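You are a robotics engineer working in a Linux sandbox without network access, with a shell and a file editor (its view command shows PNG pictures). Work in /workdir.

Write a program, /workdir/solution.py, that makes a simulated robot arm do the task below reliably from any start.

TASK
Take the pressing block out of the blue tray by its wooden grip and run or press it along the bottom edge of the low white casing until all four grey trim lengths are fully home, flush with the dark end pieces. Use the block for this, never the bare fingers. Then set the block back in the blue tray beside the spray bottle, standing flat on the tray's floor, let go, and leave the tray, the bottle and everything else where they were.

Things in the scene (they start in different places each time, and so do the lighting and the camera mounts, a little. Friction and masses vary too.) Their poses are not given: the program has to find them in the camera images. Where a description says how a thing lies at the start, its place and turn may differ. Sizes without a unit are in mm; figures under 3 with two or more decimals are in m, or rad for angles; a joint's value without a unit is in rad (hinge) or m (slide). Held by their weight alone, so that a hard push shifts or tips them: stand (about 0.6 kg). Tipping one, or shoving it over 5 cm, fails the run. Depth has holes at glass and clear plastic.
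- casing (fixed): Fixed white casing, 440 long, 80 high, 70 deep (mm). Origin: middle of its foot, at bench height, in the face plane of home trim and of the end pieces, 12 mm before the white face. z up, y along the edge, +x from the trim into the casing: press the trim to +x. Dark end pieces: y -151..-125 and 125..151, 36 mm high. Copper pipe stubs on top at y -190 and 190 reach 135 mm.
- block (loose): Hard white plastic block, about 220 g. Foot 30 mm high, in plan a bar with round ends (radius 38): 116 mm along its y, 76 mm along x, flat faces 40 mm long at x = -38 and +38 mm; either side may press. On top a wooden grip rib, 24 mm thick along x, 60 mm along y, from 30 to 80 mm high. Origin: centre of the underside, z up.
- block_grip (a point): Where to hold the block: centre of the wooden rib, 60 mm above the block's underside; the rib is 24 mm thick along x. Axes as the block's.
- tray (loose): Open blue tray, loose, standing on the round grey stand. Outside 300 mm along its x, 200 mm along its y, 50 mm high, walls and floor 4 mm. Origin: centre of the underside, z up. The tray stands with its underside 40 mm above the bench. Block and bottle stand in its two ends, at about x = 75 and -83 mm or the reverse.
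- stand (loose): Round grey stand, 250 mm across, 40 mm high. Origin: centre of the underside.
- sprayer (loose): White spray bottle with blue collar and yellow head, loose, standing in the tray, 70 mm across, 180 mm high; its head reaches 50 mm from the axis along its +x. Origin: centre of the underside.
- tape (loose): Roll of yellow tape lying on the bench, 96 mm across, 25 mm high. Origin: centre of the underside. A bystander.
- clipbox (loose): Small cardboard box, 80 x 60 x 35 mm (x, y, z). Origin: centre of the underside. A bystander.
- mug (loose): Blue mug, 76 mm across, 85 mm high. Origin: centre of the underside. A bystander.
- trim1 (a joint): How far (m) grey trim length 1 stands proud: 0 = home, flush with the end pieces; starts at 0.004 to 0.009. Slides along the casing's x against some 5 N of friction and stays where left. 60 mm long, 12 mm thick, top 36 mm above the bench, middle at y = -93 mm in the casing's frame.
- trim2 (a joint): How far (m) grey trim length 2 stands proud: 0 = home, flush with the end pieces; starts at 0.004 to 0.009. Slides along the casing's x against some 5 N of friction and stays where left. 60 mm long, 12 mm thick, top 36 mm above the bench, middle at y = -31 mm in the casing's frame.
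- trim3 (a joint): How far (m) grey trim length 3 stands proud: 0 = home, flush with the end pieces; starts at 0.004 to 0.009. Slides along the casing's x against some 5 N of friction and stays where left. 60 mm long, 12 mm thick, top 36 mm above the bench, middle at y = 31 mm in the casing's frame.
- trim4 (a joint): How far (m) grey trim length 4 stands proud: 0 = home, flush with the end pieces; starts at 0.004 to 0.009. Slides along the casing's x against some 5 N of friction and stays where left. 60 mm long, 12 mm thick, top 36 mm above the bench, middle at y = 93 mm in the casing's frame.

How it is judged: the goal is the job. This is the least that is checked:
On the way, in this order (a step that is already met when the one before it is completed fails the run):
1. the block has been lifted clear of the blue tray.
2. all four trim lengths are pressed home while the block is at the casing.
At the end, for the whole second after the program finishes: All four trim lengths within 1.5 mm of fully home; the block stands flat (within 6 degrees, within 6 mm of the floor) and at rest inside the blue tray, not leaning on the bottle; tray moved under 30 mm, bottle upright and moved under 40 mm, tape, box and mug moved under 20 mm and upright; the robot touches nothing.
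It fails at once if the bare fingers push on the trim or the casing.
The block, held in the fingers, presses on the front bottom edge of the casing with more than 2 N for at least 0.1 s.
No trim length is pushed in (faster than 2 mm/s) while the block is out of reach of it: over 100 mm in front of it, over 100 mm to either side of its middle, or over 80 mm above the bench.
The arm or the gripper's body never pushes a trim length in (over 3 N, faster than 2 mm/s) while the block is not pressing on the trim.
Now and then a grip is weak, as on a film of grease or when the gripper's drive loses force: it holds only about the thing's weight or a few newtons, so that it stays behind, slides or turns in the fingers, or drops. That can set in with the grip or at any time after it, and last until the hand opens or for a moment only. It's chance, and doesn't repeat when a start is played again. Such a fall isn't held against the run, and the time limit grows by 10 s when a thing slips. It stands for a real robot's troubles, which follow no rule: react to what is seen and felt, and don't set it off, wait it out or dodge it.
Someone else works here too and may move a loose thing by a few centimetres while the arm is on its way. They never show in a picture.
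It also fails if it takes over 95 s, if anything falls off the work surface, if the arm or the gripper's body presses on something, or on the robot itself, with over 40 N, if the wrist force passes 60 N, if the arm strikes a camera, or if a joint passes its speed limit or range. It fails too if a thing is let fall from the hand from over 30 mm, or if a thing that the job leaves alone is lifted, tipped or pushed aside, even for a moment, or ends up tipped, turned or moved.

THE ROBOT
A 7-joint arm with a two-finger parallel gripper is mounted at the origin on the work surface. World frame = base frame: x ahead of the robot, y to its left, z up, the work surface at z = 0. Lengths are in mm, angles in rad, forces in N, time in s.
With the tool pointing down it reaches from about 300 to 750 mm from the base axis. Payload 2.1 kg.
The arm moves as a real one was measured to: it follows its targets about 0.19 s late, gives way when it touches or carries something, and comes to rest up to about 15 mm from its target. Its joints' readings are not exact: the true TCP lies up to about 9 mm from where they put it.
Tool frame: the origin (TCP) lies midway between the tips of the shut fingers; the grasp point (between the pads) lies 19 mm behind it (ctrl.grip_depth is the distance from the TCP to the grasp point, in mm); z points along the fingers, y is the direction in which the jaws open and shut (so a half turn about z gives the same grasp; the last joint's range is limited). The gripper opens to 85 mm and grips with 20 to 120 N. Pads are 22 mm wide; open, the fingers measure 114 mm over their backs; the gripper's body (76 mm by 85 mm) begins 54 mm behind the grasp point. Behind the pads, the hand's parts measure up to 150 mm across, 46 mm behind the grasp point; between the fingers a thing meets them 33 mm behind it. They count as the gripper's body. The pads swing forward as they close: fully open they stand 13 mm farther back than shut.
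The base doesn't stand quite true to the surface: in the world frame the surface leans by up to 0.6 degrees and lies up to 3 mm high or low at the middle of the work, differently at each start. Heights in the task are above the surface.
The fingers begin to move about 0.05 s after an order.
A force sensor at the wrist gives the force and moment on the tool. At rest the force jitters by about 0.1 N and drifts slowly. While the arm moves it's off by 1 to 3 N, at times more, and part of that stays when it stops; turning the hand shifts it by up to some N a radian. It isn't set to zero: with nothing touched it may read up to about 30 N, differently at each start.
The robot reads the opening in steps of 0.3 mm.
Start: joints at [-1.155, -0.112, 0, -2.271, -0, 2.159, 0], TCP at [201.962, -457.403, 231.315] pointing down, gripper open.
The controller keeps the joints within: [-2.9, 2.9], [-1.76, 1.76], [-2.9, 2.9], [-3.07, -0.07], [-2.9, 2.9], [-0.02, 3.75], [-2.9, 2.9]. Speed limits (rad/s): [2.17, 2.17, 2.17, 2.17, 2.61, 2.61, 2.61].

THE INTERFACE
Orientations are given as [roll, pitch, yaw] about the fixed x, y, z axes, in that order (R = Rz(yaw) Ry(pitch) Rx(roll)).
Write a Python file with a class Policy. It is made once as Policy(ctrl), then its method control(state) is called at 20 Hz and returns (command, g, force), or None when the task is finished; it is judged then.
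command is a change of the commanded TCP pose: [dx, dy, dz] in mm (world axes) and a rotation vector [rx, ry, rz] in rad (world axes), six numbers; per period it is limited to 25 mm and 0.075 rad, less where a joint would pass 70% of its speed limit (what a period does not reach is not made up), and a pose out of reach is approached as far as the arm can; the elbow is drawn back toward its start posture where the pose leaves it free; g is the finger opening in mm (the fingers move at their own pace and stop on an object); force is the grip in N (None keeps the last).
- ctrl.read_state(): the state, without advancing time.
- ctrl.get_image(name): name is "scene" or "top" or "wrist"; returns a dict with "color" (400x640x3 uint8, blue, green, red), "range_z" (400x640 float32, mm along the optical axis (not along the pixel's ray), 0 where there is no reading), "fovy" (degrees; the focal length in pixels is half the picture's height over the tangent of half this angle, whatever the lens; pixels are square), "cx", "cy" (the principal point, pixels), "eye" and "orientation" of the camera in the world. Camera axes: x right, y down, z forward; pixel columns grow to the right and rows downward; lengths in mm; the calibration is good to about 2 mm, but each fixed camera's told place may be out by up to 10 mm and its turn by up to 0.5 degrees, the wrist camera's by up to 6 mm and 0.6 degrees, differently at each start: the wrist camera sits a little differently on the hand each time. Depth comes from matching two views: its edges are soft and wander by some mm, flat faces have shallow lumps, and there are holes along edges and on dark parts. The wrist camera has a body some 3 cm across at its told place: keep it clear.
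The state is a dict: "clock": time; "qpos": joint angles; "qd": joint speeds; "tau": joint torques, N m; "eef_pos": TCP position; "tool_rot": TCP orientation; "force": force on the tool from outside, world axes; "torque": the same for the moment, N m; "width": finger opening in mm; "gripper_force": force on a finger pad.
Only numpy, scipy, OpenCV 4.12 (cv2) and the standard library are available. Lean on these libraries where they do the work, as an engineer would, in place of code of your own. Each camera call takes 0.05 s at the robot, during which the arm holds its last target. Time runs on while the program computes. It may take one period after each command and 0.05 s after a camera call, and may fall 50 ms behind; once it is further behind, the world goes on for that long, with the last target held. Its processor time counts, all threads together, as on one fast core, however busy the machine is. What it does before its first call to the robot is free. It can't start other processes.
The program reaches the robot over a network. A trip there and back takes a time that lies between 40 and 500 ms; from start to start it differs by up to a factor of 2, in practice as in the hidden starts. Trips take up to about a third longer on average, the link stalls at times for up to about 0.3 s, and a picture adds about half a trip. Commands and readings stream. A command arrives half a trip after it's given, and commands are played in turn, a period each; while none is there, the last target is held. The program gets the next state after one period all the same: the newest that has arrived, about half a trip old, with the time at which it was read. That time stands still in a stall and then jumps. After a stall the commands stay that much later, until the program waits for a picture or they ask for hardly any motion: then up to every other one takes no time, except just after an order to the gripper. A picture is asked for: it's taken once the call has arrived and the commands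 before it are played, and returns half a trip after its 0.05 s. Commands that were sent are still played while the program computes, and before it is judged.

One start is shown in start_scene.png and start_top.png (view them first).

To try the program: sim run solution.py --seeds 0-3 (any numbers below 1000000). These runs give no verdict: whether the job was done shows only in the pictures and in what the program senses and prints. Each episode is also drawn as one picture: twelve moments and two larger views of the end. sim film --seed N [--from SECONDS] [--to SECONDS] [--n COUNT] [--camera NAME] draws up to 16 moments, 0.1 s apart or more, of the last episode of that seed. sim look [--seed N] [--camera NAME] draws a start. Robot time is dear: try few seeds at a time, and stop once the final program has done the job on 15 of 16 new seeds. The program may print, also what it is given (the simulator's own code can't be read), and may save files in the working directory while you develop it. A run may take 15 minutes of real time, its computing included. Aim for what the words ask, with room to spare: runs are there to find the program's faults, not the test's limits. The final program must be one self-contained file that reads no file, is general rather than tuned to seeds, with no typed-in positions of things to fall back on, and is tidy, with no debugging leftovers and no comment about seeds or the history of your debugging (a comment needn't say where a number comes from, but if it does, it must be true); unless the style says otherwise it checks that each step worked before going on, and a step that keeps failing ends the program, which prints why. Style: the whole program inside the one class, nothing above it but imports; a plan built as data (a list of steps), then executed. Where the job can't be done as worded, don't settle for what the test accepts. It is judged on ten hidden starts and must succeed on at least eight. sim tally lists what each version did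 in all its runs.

View /workdir/start_scene.png

View /workdir/start_top.png

```bash
cd /workdir; ls -la; sim --help; sim run --help; sim look --help; sim film --help; nproc; python3 -c "import matplotlib; print(matplotlib.__version__)"
```

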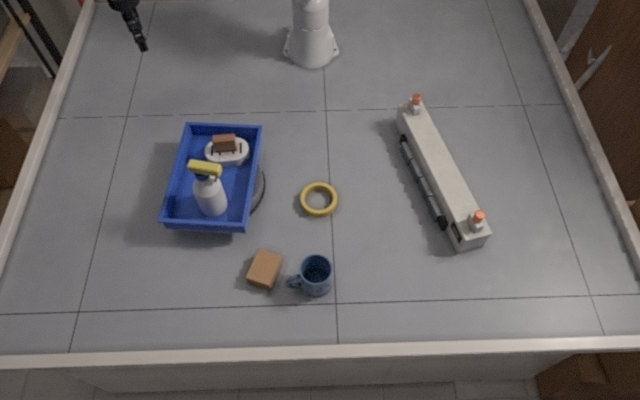

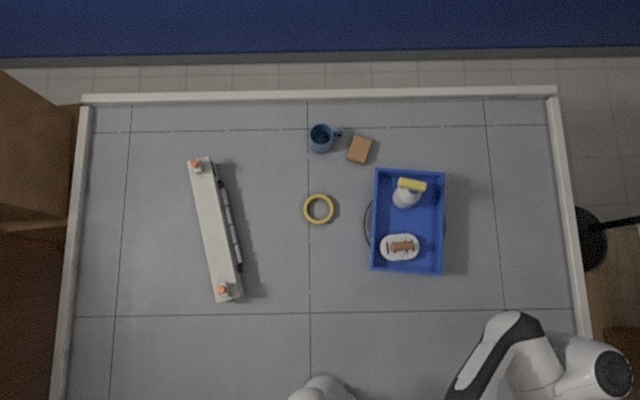

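```text
total 660
drwxr-xr-x  3 agent agent   4096 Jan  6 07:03 .
drwxr-xr-x 23 root  root    4096 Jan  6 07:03 ..
drwxr-xr-x  2 agent agent   4096 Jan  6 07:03 pics
-rw-r--r--  1 agent agent 306508 Jan  1  1970 start_scene.png
-rw-r--r--  1 agent agent 353000 Jan  1  1970 start_top.png
usage: sim [-h] {run,look,film,tally} ...

positional arguments:
  {run,look,film,tally}

options:
  -h, --help            show this help message and exit
usage: sim run [-h] [--seeds SEEDS] [--film] program

positional arguments:
  program

options:
  -h, --help     show this help message and exit
  --seeds SEEDS
  --film
usage: sim look [-h] [--seed SEED] [--camera CAMERA]

options:
  -h, --help       show this help message and exit
  --seed SEED
  --camera CAMERA
usage: sim film [-h] [--seed SEED] [--from START] [--to STOP] [--n N]
                [--camera CAMERA]

options:
  -h, --help       show this help message and exit
  --seed SEED
  --from START
  --to STOP
  --n N
  --camera CAMERA
4
Traceback (most recent call last):
  File "<string>", line 1, in <module>
    import matplotlib; print(matplotlib.__version__)
    ^^^^^^^^^^^^^^^^^
ModuleNotFoundError: No module named 'matplotlib'
```

```bash
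cd /workdir; for s in 1 2 3 4 5 6 7 8; do sim look --seed $s --camera top; done; sim look --seed 1 --camera wrist; ls pics; python3 -c "import cv2,scipy,numpy;print(cv2.__version__,scipy.__version__,numpy.__version__)"
```

```text
picture: /workdir/pics/look_1.png
picture: /workdir/pics/look_2.png
picture: /workdir/pics/look_3.png
picture: /workdir/pics/look_4.png
picture: /workdir/pics/look_5.png
picture: /workdir/pics/look_6.png
picture: /workdir/pics/look_7.png
picture: /workdir/pics/look_8.png
picture: /workdir/pics/look_9.png
look_1.png
look_2.png
look_3.png
look_4.png
look_5.png
look_6.png
look_7.png
look_8.png
look_9.png
4.12.0 1.16.1 2.3.5
```

```bash
cd /workdir; python3 -c "
import cv2,numpy as np
I=[cv2.imread(f'pics/look_{i}.png') for i in range(1,10)]
print(I[0].shape)
cv2.imwrite('m.png',np.vstack([np.hstack(I[i:i+3]) for i in (0,3,6)]))"
```

View /workdir/m.png

```text
(400, 640, 3)
```

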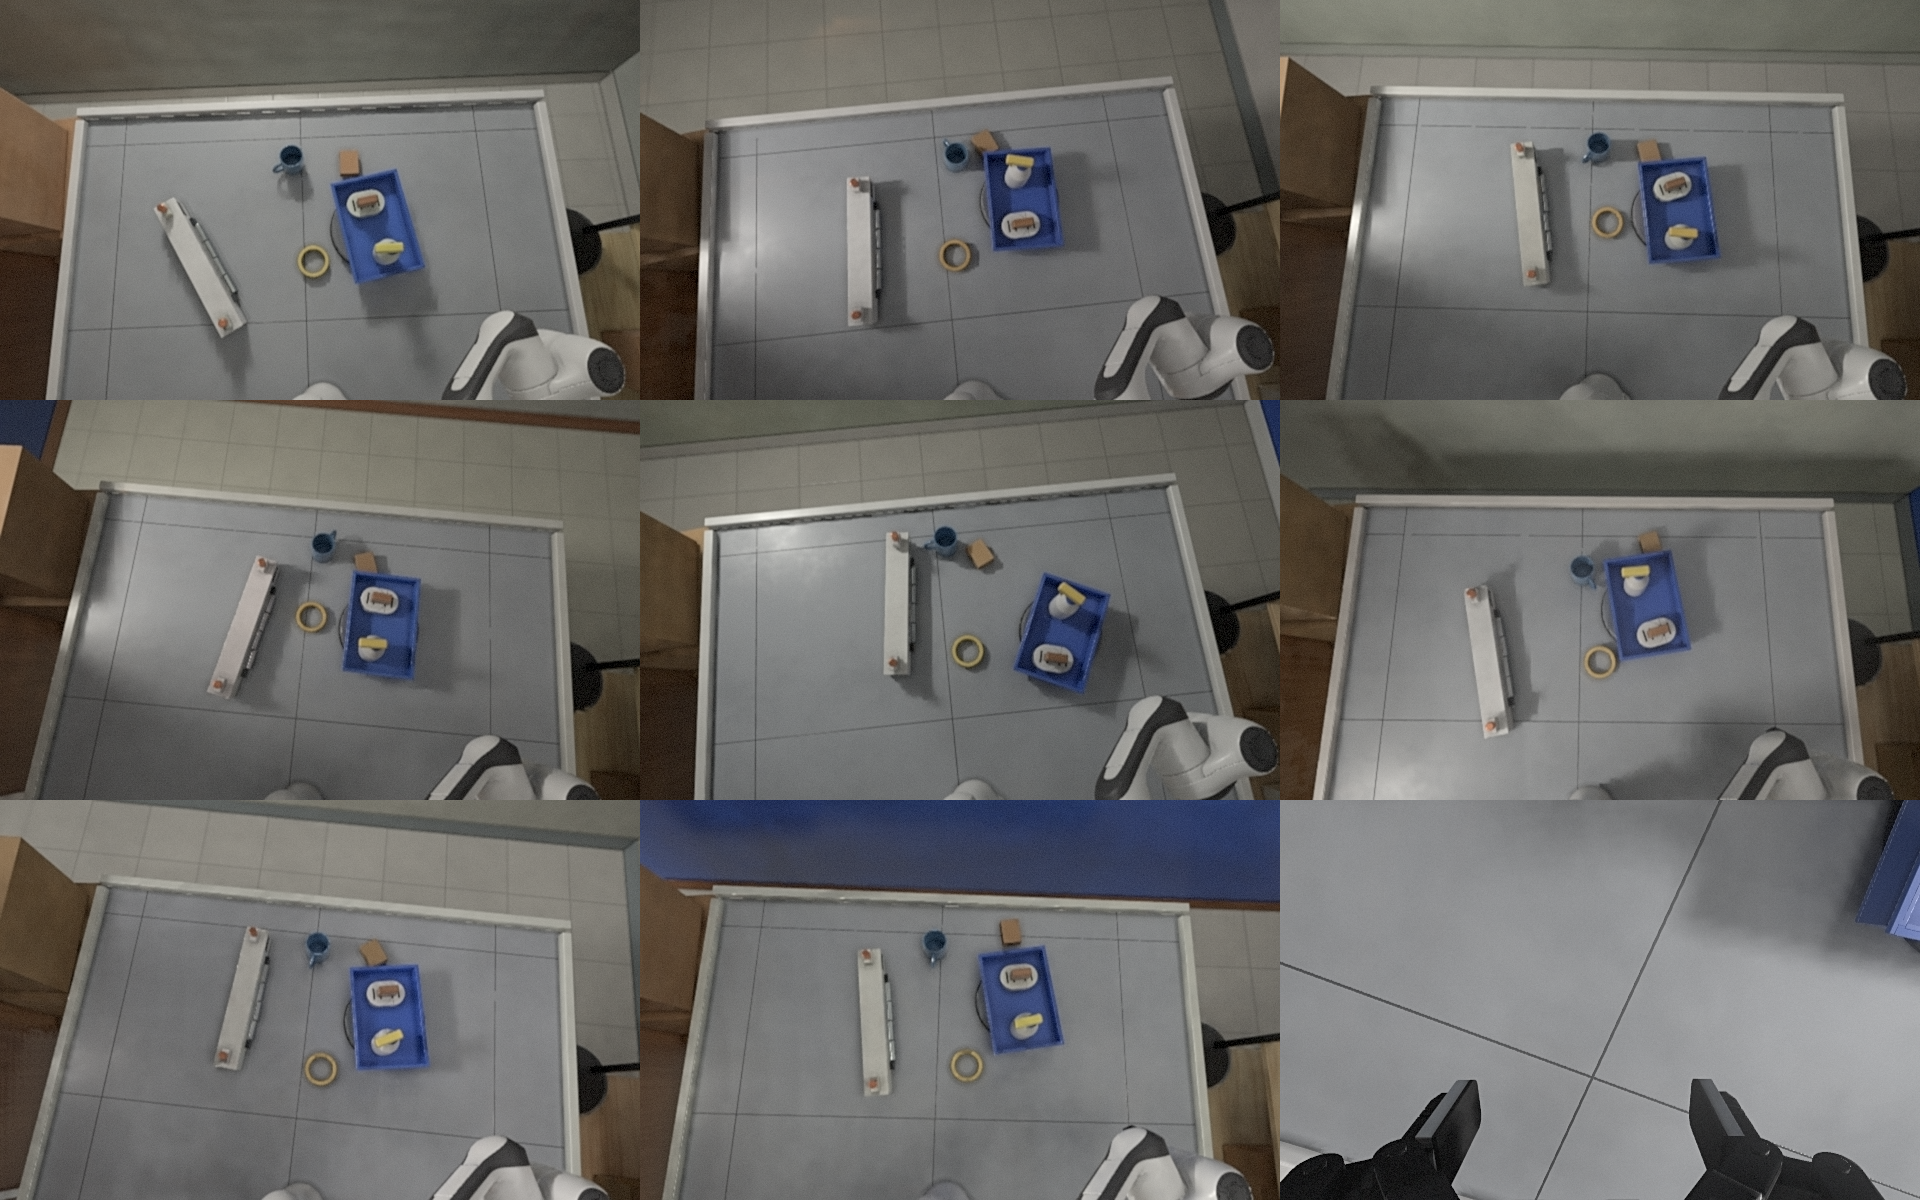

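```bash
cd /workdir; mkdir -p d; cat > cap.py <<'E'
import numpy as np, pickle, time, os
class Policy:
    def __init__(s,ctrl): s.c=ctrl
    def control(s,st):
        D={n:s.c.get_image(n) for n in ('top','scene','wrist')}
        D['st']=st
        k=len(os.listdir('/workdir/d'))
        tag=int(abs(D['top']['eye'][0])*1000)
        pickle.dump(D,open(f'/workdir/d/s_{tag}.pkl','wb'))
        print(tag,st,s.c.grip_depth,s.c.read_state()['clock'])
        for n in ('top','scene','wrist'): print(n,{k:v for k,v in D[n].items() if k not in('color','range_z')})
        return None
E
time sim run cap.py --seeds 1-8; ls d
```

```text
seed 1: ran (2.25 s)
  peaks (forces smoothed over 0.04 s; joint_speed as a share of its limit): {'wrist_N': 0.04, 'joint_speed': 0.0}
  printed:
    346603 {'clock': 0.0, 'qpos': array([-1.15499544e+00, -1.11563451e-01,  4.92305797e-06, -2.27415607e+00,
            7.12274572e-06,  2.15914665e+00, -1.08556533e-05]), 'qd': array([-0.00268447, -0.00038816,  0.00356181,  0.00212282,  0.001348  ,
            0.00343889,  0.00179764]), 'tau': array([  0.20362369, -26.38566452,   0.11321511,  22.88870992,
             0.58256326,   2.57291886,   0.07983274]), 'eef_pos': array([ 201.38275159, -456.07700683,  229.7734244 ]), 'tool_rot': array([-3.14158725,  0.00344598, -1.15498365]), 'force': array([ 0.81450229, -5.88016526, -2.57817267]), 'torque': array([ 0.01405926, -0.00741397,  0.0047309 ]), 'gripper_force': 0.0, 'width': 85.412} 18.700000000000003 0.8583
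    top {'fovy': 55.15742255984094, 'cx': 319.55534033542955, 'cy': 204.05136409134667, 'eye': array([ 346.60380335,   -5.62677292, 1226.24623075]), 'orientation': array([-2.9331209 ,  0.01129715, -1.61079874])}
    scene {'fovy': 45.92827197165364, 'cx': 317.32907502655263, 'cy': 187.5465409314206, 'eye': array([1230.95535924,  -20.45636472, 1045.13502242]), 'orientation': array([-2.55439796, -0.00737699,  1.54450075])}
    wrist {'fovy': 57.60155321439762, 'cx': 319.53365870912296, 'cy': 203.31000027932458, 'eye': array([ 171.78286052, -381.31475069,  372.61381344]), 'orientation': array([ 2.82575238e+00, -1.18751320e-03,  4.15232324e-01])}
seed 2: ran (2.02 s)
  peaks (forces smoothed over 0.04 s; joint_speed as a share of its limit): {'wrist_N': 0.08, 'joint_speed': 0.0}
  printed:
    349220 {'clock': 0.0, 'qpos': array([-1.15496052e+00, -1.11558127e-01,  2.15461076e-05, -2.27412855e+00,
           -2.09492534e-05,  2.15916818e+00,  6.39575775e-06]), 'qd': array([ 0.00213133,  0.0005233 ,  0.00234919, -0.00315904,  0.00133862,
            0.00093329,  0.00063852]), 'tau': array([ -0.1219978 , -26.3203987 ,  -0.24678947,  22.90816695,
             0.57837355,   2.57787673,   0.07639342]), 'eef_pos': array([ 201.40826107, -456.08458162,  229.78507935]), 'tool_rot': array([ 3.14157285,  0.00340224, -1.15493389]), 'force': array([-0.24497229, -2.08341018, -8.61392639]), 'torque': array([ 0.05807522, -0.12360168,  0.02690666]), 'gripper_force': 0.0, 'width': 85.412} 18.700000000000003 0.65
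    top {'fovy': 55.15742255984094, 'cx': 319.55534033542955, 'cy': 204.05136409134667, 'eye': array([3.49220420e+02, 1.84901747e-01, 1.23321636e+03]), 'orientation': array([-2.92514854,  0.00577526, -1.6760973 ])}
    scene {'fovy': 45.92827197165364, 'cx': 317.32907502655263, 'cy': 187.5465409314206, 'eye': array([1.23389110e+03, 1.13720533e+00, 1.07521941e+03]), 'orientation': array([-2.57288910e+00,  7.43902989e-04,  1.59557033e+00])}
    wrist {'fovy': 57.60155321439762, 'cx': 319.53365870912296, 'cy': 203.31000027932458, 'eye': array([ 171.77688244, -381.31289367,  372.60571313]), 'orientation': array([ 2.82575207e+00, -1.18763041e-03,  4.15232059e-01])}
seed 3: ran (2.18 s)
  peaks (forces smoothed over 0.04 s; joint_speed as a share of its limit): {'wrist_N': 0.08, 'joint_speed': 0.0}
  printed:
    351728 {'clock': 0.0, 'qpos': array([-1.15496783e+00, -1.11577266e-01, -2.68115273e-06, -2.27414457e+00,
            4.19781869e-05,  2.15913154e+00,  1.45755513e-05]), 'qd': array([ 4.81011623e-04,  1.88067978e-03, -2.20839908e-04, -1.81760093e-03,
           -1.94794316e-04, -1.52372635e-03, -8.83106632e-06]), 'tau': array([ -0.26595288, -26.49193635,  -0.40702559,  22.84162337,
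             0.57419323,   2.56575333,   0.08225171]), 'eef_pos': array([ 201.3987029 , -456.07224632,  229.78419211]), 'tool_rot': array([-3.14155756,  0.00343577, -1.15500836]), 'force': array([2.87478748, 0.12059905, 0.52660324]), 'torque': array([-0.00486661, -0.04115893,  0.01799509]), 'gripper_force': 0.0, 'width': 85.412} 18.700000000000003 0.7917
    top {'fovy': 55.15742255984094, 'cx': 319.55534033542955, 'cy': 204.05136409134667, 'eye': array([ 351.72849035,  -11.35122399, 1229.5700548 ]), 'orientation': array([-2.9495061 ,  0.00648201, -1.5475461 ])}
    scene {'fovy': 45.92827197165364, 'cx': 317.32907502655263, 'cy': 187.5465409314206, 'eye': array([1225.60822525,   -9.04549801, 1080.19398115]), 'orientation': array([-2.58310764,  0.00326022,  1.58396685])}
    wrist {'fovy': 57.60155321439762, 'cx': 319.53365870912296, 'cy': 203.31000027932458, 'eye': array([ 171.78657802, -381.30712443,  372.61660155]), 'orientation': array([ 2.82575288e+00, -1.18747232e-03,  4.15251485e-01])}
seed 4: ran (2.19 s)
  peaks (forces smoothed over 0.04 s; joint_speed as a share of its limit): {'wrist_N': 0.05, 'joint_speed': 0.0}
  printed:
    345549 {'clock': 0.0, 'qpos': array([-1.15498920e+00, -1.11566676e-01,  1.42274590e-05, -2.27411878e+00,
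            1.26691411e-05,  2.15913082e+00, -4.18350474e-05]), 'qd': array([-0.00085281, -0.00121711, -0.00107495,  0.00075157,  0.00113604,
           -0.00188438,  0.00026345]), 'tau': array([  0.16174139, -26.44507787,   0.06050291,  22.86637474,
             0.57677583,   2.57284531,   0.07443198]), 'eef_pos': array([ 201.39541478, -456.08430666,  229.79050057]), 'tool_rot': array([-3.14158358,  0.00342128, -1.15494026]), 'force': array([-7.30457609, -0.7311622 , -2.14042003]), 'torque': array([-0.02718836,  0.19420584,  0.06458222]), 'gripper_force': 0.0, 'width': 85.412} 18.700000000000003 0.7917
    top {'fovy': 55.15742255984094, 'cx': 319.55534033542955, 'cy': 204.05136409134667, 'eye': array([ 345.54947288,  -17.81471357, 1230.42981909]), 'orientation': array([-2.92953582, -0.00435436, -1.4861348 ])}
    scene {'fovy': 45.92827197165364, 'cx': 317.32907502655263, 'cy': 187.5465409314206, 'eye': array([1239.79484886,   19.83251003, 1078.31823052]), 'orientation': array([-2.54134559,  0.00695704,  1.57641785])}
    wrist {'fovy': 57.60155321439762, 'cx': 319.53365870912296, 'cy': 203.31000027932458, 'eye': array([ 171.7847515 , -381.31479984,  372.61429001]), 'orientation': array([ 2.82575277e+00, -1.18768057e-03,  4.15232136e-01])}
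seed 5: ran (1.95 s)
  peaks (forces smoothed over 0.04 s; joint_speed as a share of its limit): {'wrist_N': 0.05, 'joint_speed': 0.0}
  printed:
    348708 {'clock': 0.0, 'qpos': array([-1.15498363e+00, -1.11581127e-01,  7.57455964e-06, -2.27416682e+00,
            1.74975362e-05,  2.15910018e+00, -4.95550002e-05]), 'qd': array([-1.37585657e-03, -2.04068282e-03,  1.16517223e-03, -7.86809276e-05,
            1.34988223e-03, -3.43879242e-03, -1.78837921e-03]), 'tau': array([ -0.0922361 , -26.26741426,  -0.21282761,  22.92251161,
             0.57675458,   2.58159499,   0.0826066 ]), 'eef_pos': array([ 201.38467826, -456.05888022,  229.7733366 ]), 'tool_rot': array([-3.1415788 ,  0.00348552, -1.15493626]), 'force': array([ 1.25389855, -6.97817785, -1.40480894]), 'torque': array([-0.47447394, -0.04365834, -0.19259472]), 'gripper_force': 0.0, 'width': 85.412} 18.700000000000003 0.5917
    top {'fovy': 55.15742255984094, 'cx': 319.55534033542955, 'cy': 204.05136409134667, 'eye': array([ 348.7083888 ,   -6.19633029, 1214.09044113]), 'orientation': array([-2.93611605,  0.01136748, -1.68101156])}
    scene {'fovy': 45.92827197165364, 'cx': 317.32907502655263, 'cy': 187.5465409314206, 'eye': array([1226.19787688,  -19.71059658, 1075.94628933]), 'orientation': array([-2.57524159, -0.01796352,  1.59748738])}
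    wrist {'fovy': 57.60155321439762, 'cx': 319.53365870912296, 'cy': 203.31000027932458, 'eye': array([ 171.77720199, -381.31392603,  372.60858526]), 'orientation': array([ 2.82575136e+00, -1.18762939e-03,  4.15232121e-01])}
seed 6: ran (1.99 s)
  peaks (forces smoothed over 0.04 s; joint_speed as a share of its limit): {'wrist_N': 0.06, 'joint_speed': 0.0}
  printed:
    382593 {'clock': 0.0, 'qpos': array([-1.15502367e+00, -1.11591383e-01,  6.61671860e-06, -2.27414413e+00,
           -2.95228965e-05,  2.15916363e+00, -4.67430593e-06]), 'qd': array([ 0.00021902, -0.00220663, -0.00076016,  0.00087985,  0.00054839,
           -0.00126584,  0.00044562]), 'tau': array([  0.15377573, -26.34581449,   0.05259065,  22.89893348,
             0.57556612,   2.57722942,   0.07711013]), 'eef_pos': array([ 201.3695905 , -456.09674692,  229.79422303]), 'tool_rot': array([ 3.14156743,  0.00338912, -1.15499604]), 'force': array([-3.00414949,  8.02621146,  0.87127854]), 'torque': array([ 0.24859048,  0.11973103, -0.24437025]), 'gripper_force': 0.0, 'width': 85.412} 18.700000000000003 0.6333
    top {'fovy': 55.15742255984094, 'cx': 319.55534033542955, 'cy': 204.05136409134667, 'eye': array([ 382.59312936,  -22.8861241 , 1223.9732203 ]), 'orientation': array([-2.9543929 , -0.00397648, -1.55662897])}
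    scene {'fovy': 45.92827197165364, 'cx': 317.32907502655263, 'cy': 187.5465409314206, 'eye': array([1228.08919809,   -5.09976816, 1082.61812979]), 'orientation': array([-2.57013826, -0.00402007,  1.56561658])}
    wrist {'fovy': 57.60155321439762, 'cx': 319.53365870912296, 'cy': 203.31000027932458, 'eye': array([ 171.78283809, -381.31533427,  372.61477572]), 'orientation': array([ 2.82575190e+00, -1.18761929e-03,  4.15231975e-01])}
seed 7: ran (1.94 s)
  peaks (forces smoothed over 0.04 s; joint_speed as a share of its limit): {'wrist_N': 0.06, 'joint_speed': 0.0}
  printed:
    326578 {'clock': 0.0, 'qpos': array([-1.15500624e+00, -1.11557688e-01,  1.07644171e-06, -2.27418157e+00,
            1.28365364e-05,  2.15910778e+00, -5.96378478e-06]), 'qd': array([ 0.00030092,  0.00018784,  0.00277553, -0.00120643,  0.00131861,
            0.0005856 , -0.00125885]), 'tau': array([ -0.19727277, -26.32537055,  -0.34046416,  22.91140446,
             0.57530642,   2.57294103,   0.08157952]), 'eef_pos': array([ 201.36804934, -456.05903618,  229.7556502 ]), 'tool_rot': array([-3.1415821 ,  0.0035161 , -1.15500633]), 'force': array([ 1.70361835, -5.62096106,  0.59049928]), 'torque': array([-0.1375362 , -0.04309501, -0.04937724]), 'gripper_force': 0.0, 'width': 85.412} 18.700000000000003 0.5917
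    top {'fovy': 55.15742255984094, 'cx': 319.55534033542955, 'cy': 204.05136409134667, 'eye': array([ 326.57831042,  -27.6615136 , 1209.50567915]), 'orientation': array([-2.91035903e+00,  1.13819033e-04, -1.46070338e+00])}
    scene {'fovy': 45.92827197165364, 'cx': 317.32907502655263, 'cy': 187.5465409314206, 'eye': array([1205.99768193,  -23.21912524, 1055.46584875]), 'orientation': array([-2.57395196,  0.00465693,  1.55493187])}
    wrist {'fovy': 57.60155321439762, 'cx': 319.53365870912296, 'cy': 203.31000027932458, 'eye': array([ 171.78922921, -381.3161894 ,  372.61233449]), 'orientation': array([ 2.82575206e+00, -1.18763497e-03,  4.15240137e-01])}
seed 8: ran (2.02 s)
  peaks (forces smoothed over 0.04 s; joint_speed as a share of its limit): {'wrist_N': 0.09, 'joint_speed': 0.0}
  printed:
    374655 {'clock': 0.0, 'qpos': array([-1.15499407e+00, -1.11583871e-01, -3.97144708e-05, -2.27412250e+00,
            3.07217974e-05,  2.15917056e+00,  1.90288208e-05]), 'qd': array([ 0.00015972, -0.00025111,  0.00023472,  0.00109409,  0.00073405,
           -0.00306763, -0.00259626]), 'tau': array([ 1.01504284e-01, -2.64486922e+01, -1.21724108e-02,  2.28605010e+01,
            5.78990369e-01,  2.56759360e+00,  7.65327053e-02]), 'eef_pos': array([ 201.37693797, -456.10486562,  229.80085418]), 'tool_rot': array([-3.1415628 ,  0.00336807, -1.15506961]), 'force': array([-0.18701196,  0.12050989,  5.14764079]), 'torque': array([ 0.08688115, -0.01414195, -0.00201025]), 'gripper_force': 0.0, 'width': 85.412} 18.700000000000003 0.65
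    top {'fovy': 55.15742255984094, 'cx': 319.55534033542955, 'cy': 204.05136409134667, 'eye': array([ 3.74655215e+02, -3.02694046e-02,  1.22406425e+03]), 'orientation': array([-2.95193969, -0.0312317 , -1.54943743])}
    scene {'fovy': 45.92827197165364, 'cx': 317.32907502655263, 'cy': 187.5465409314206, 'eye': array([1257.01262381,    1.6979223 , 1048.14216751]), 'orientation': array([-2.52893678,  0.01463822,  1.58811992])}
    wrist {'fovy': 57.60155321439762, 'cx': 319.53365870912296, 'cy': 203.31000027932458, 'eye': array([ 171.77512143, -381.30989715,  372.60705328]), 'orientation': array([ 2.82575287e+00, -1.18767829e-03,  4.15231978e-01])}
8 run
s_326578.pkl
s_345549.pkl
s_346603.pkl
s_348708.pkl
s_349220.pkl
s_351728.pkl
s_374655.pkl
s_382593.pkl

real	0m10.593s
user	0m0.026s
sys	0m0.022s
```

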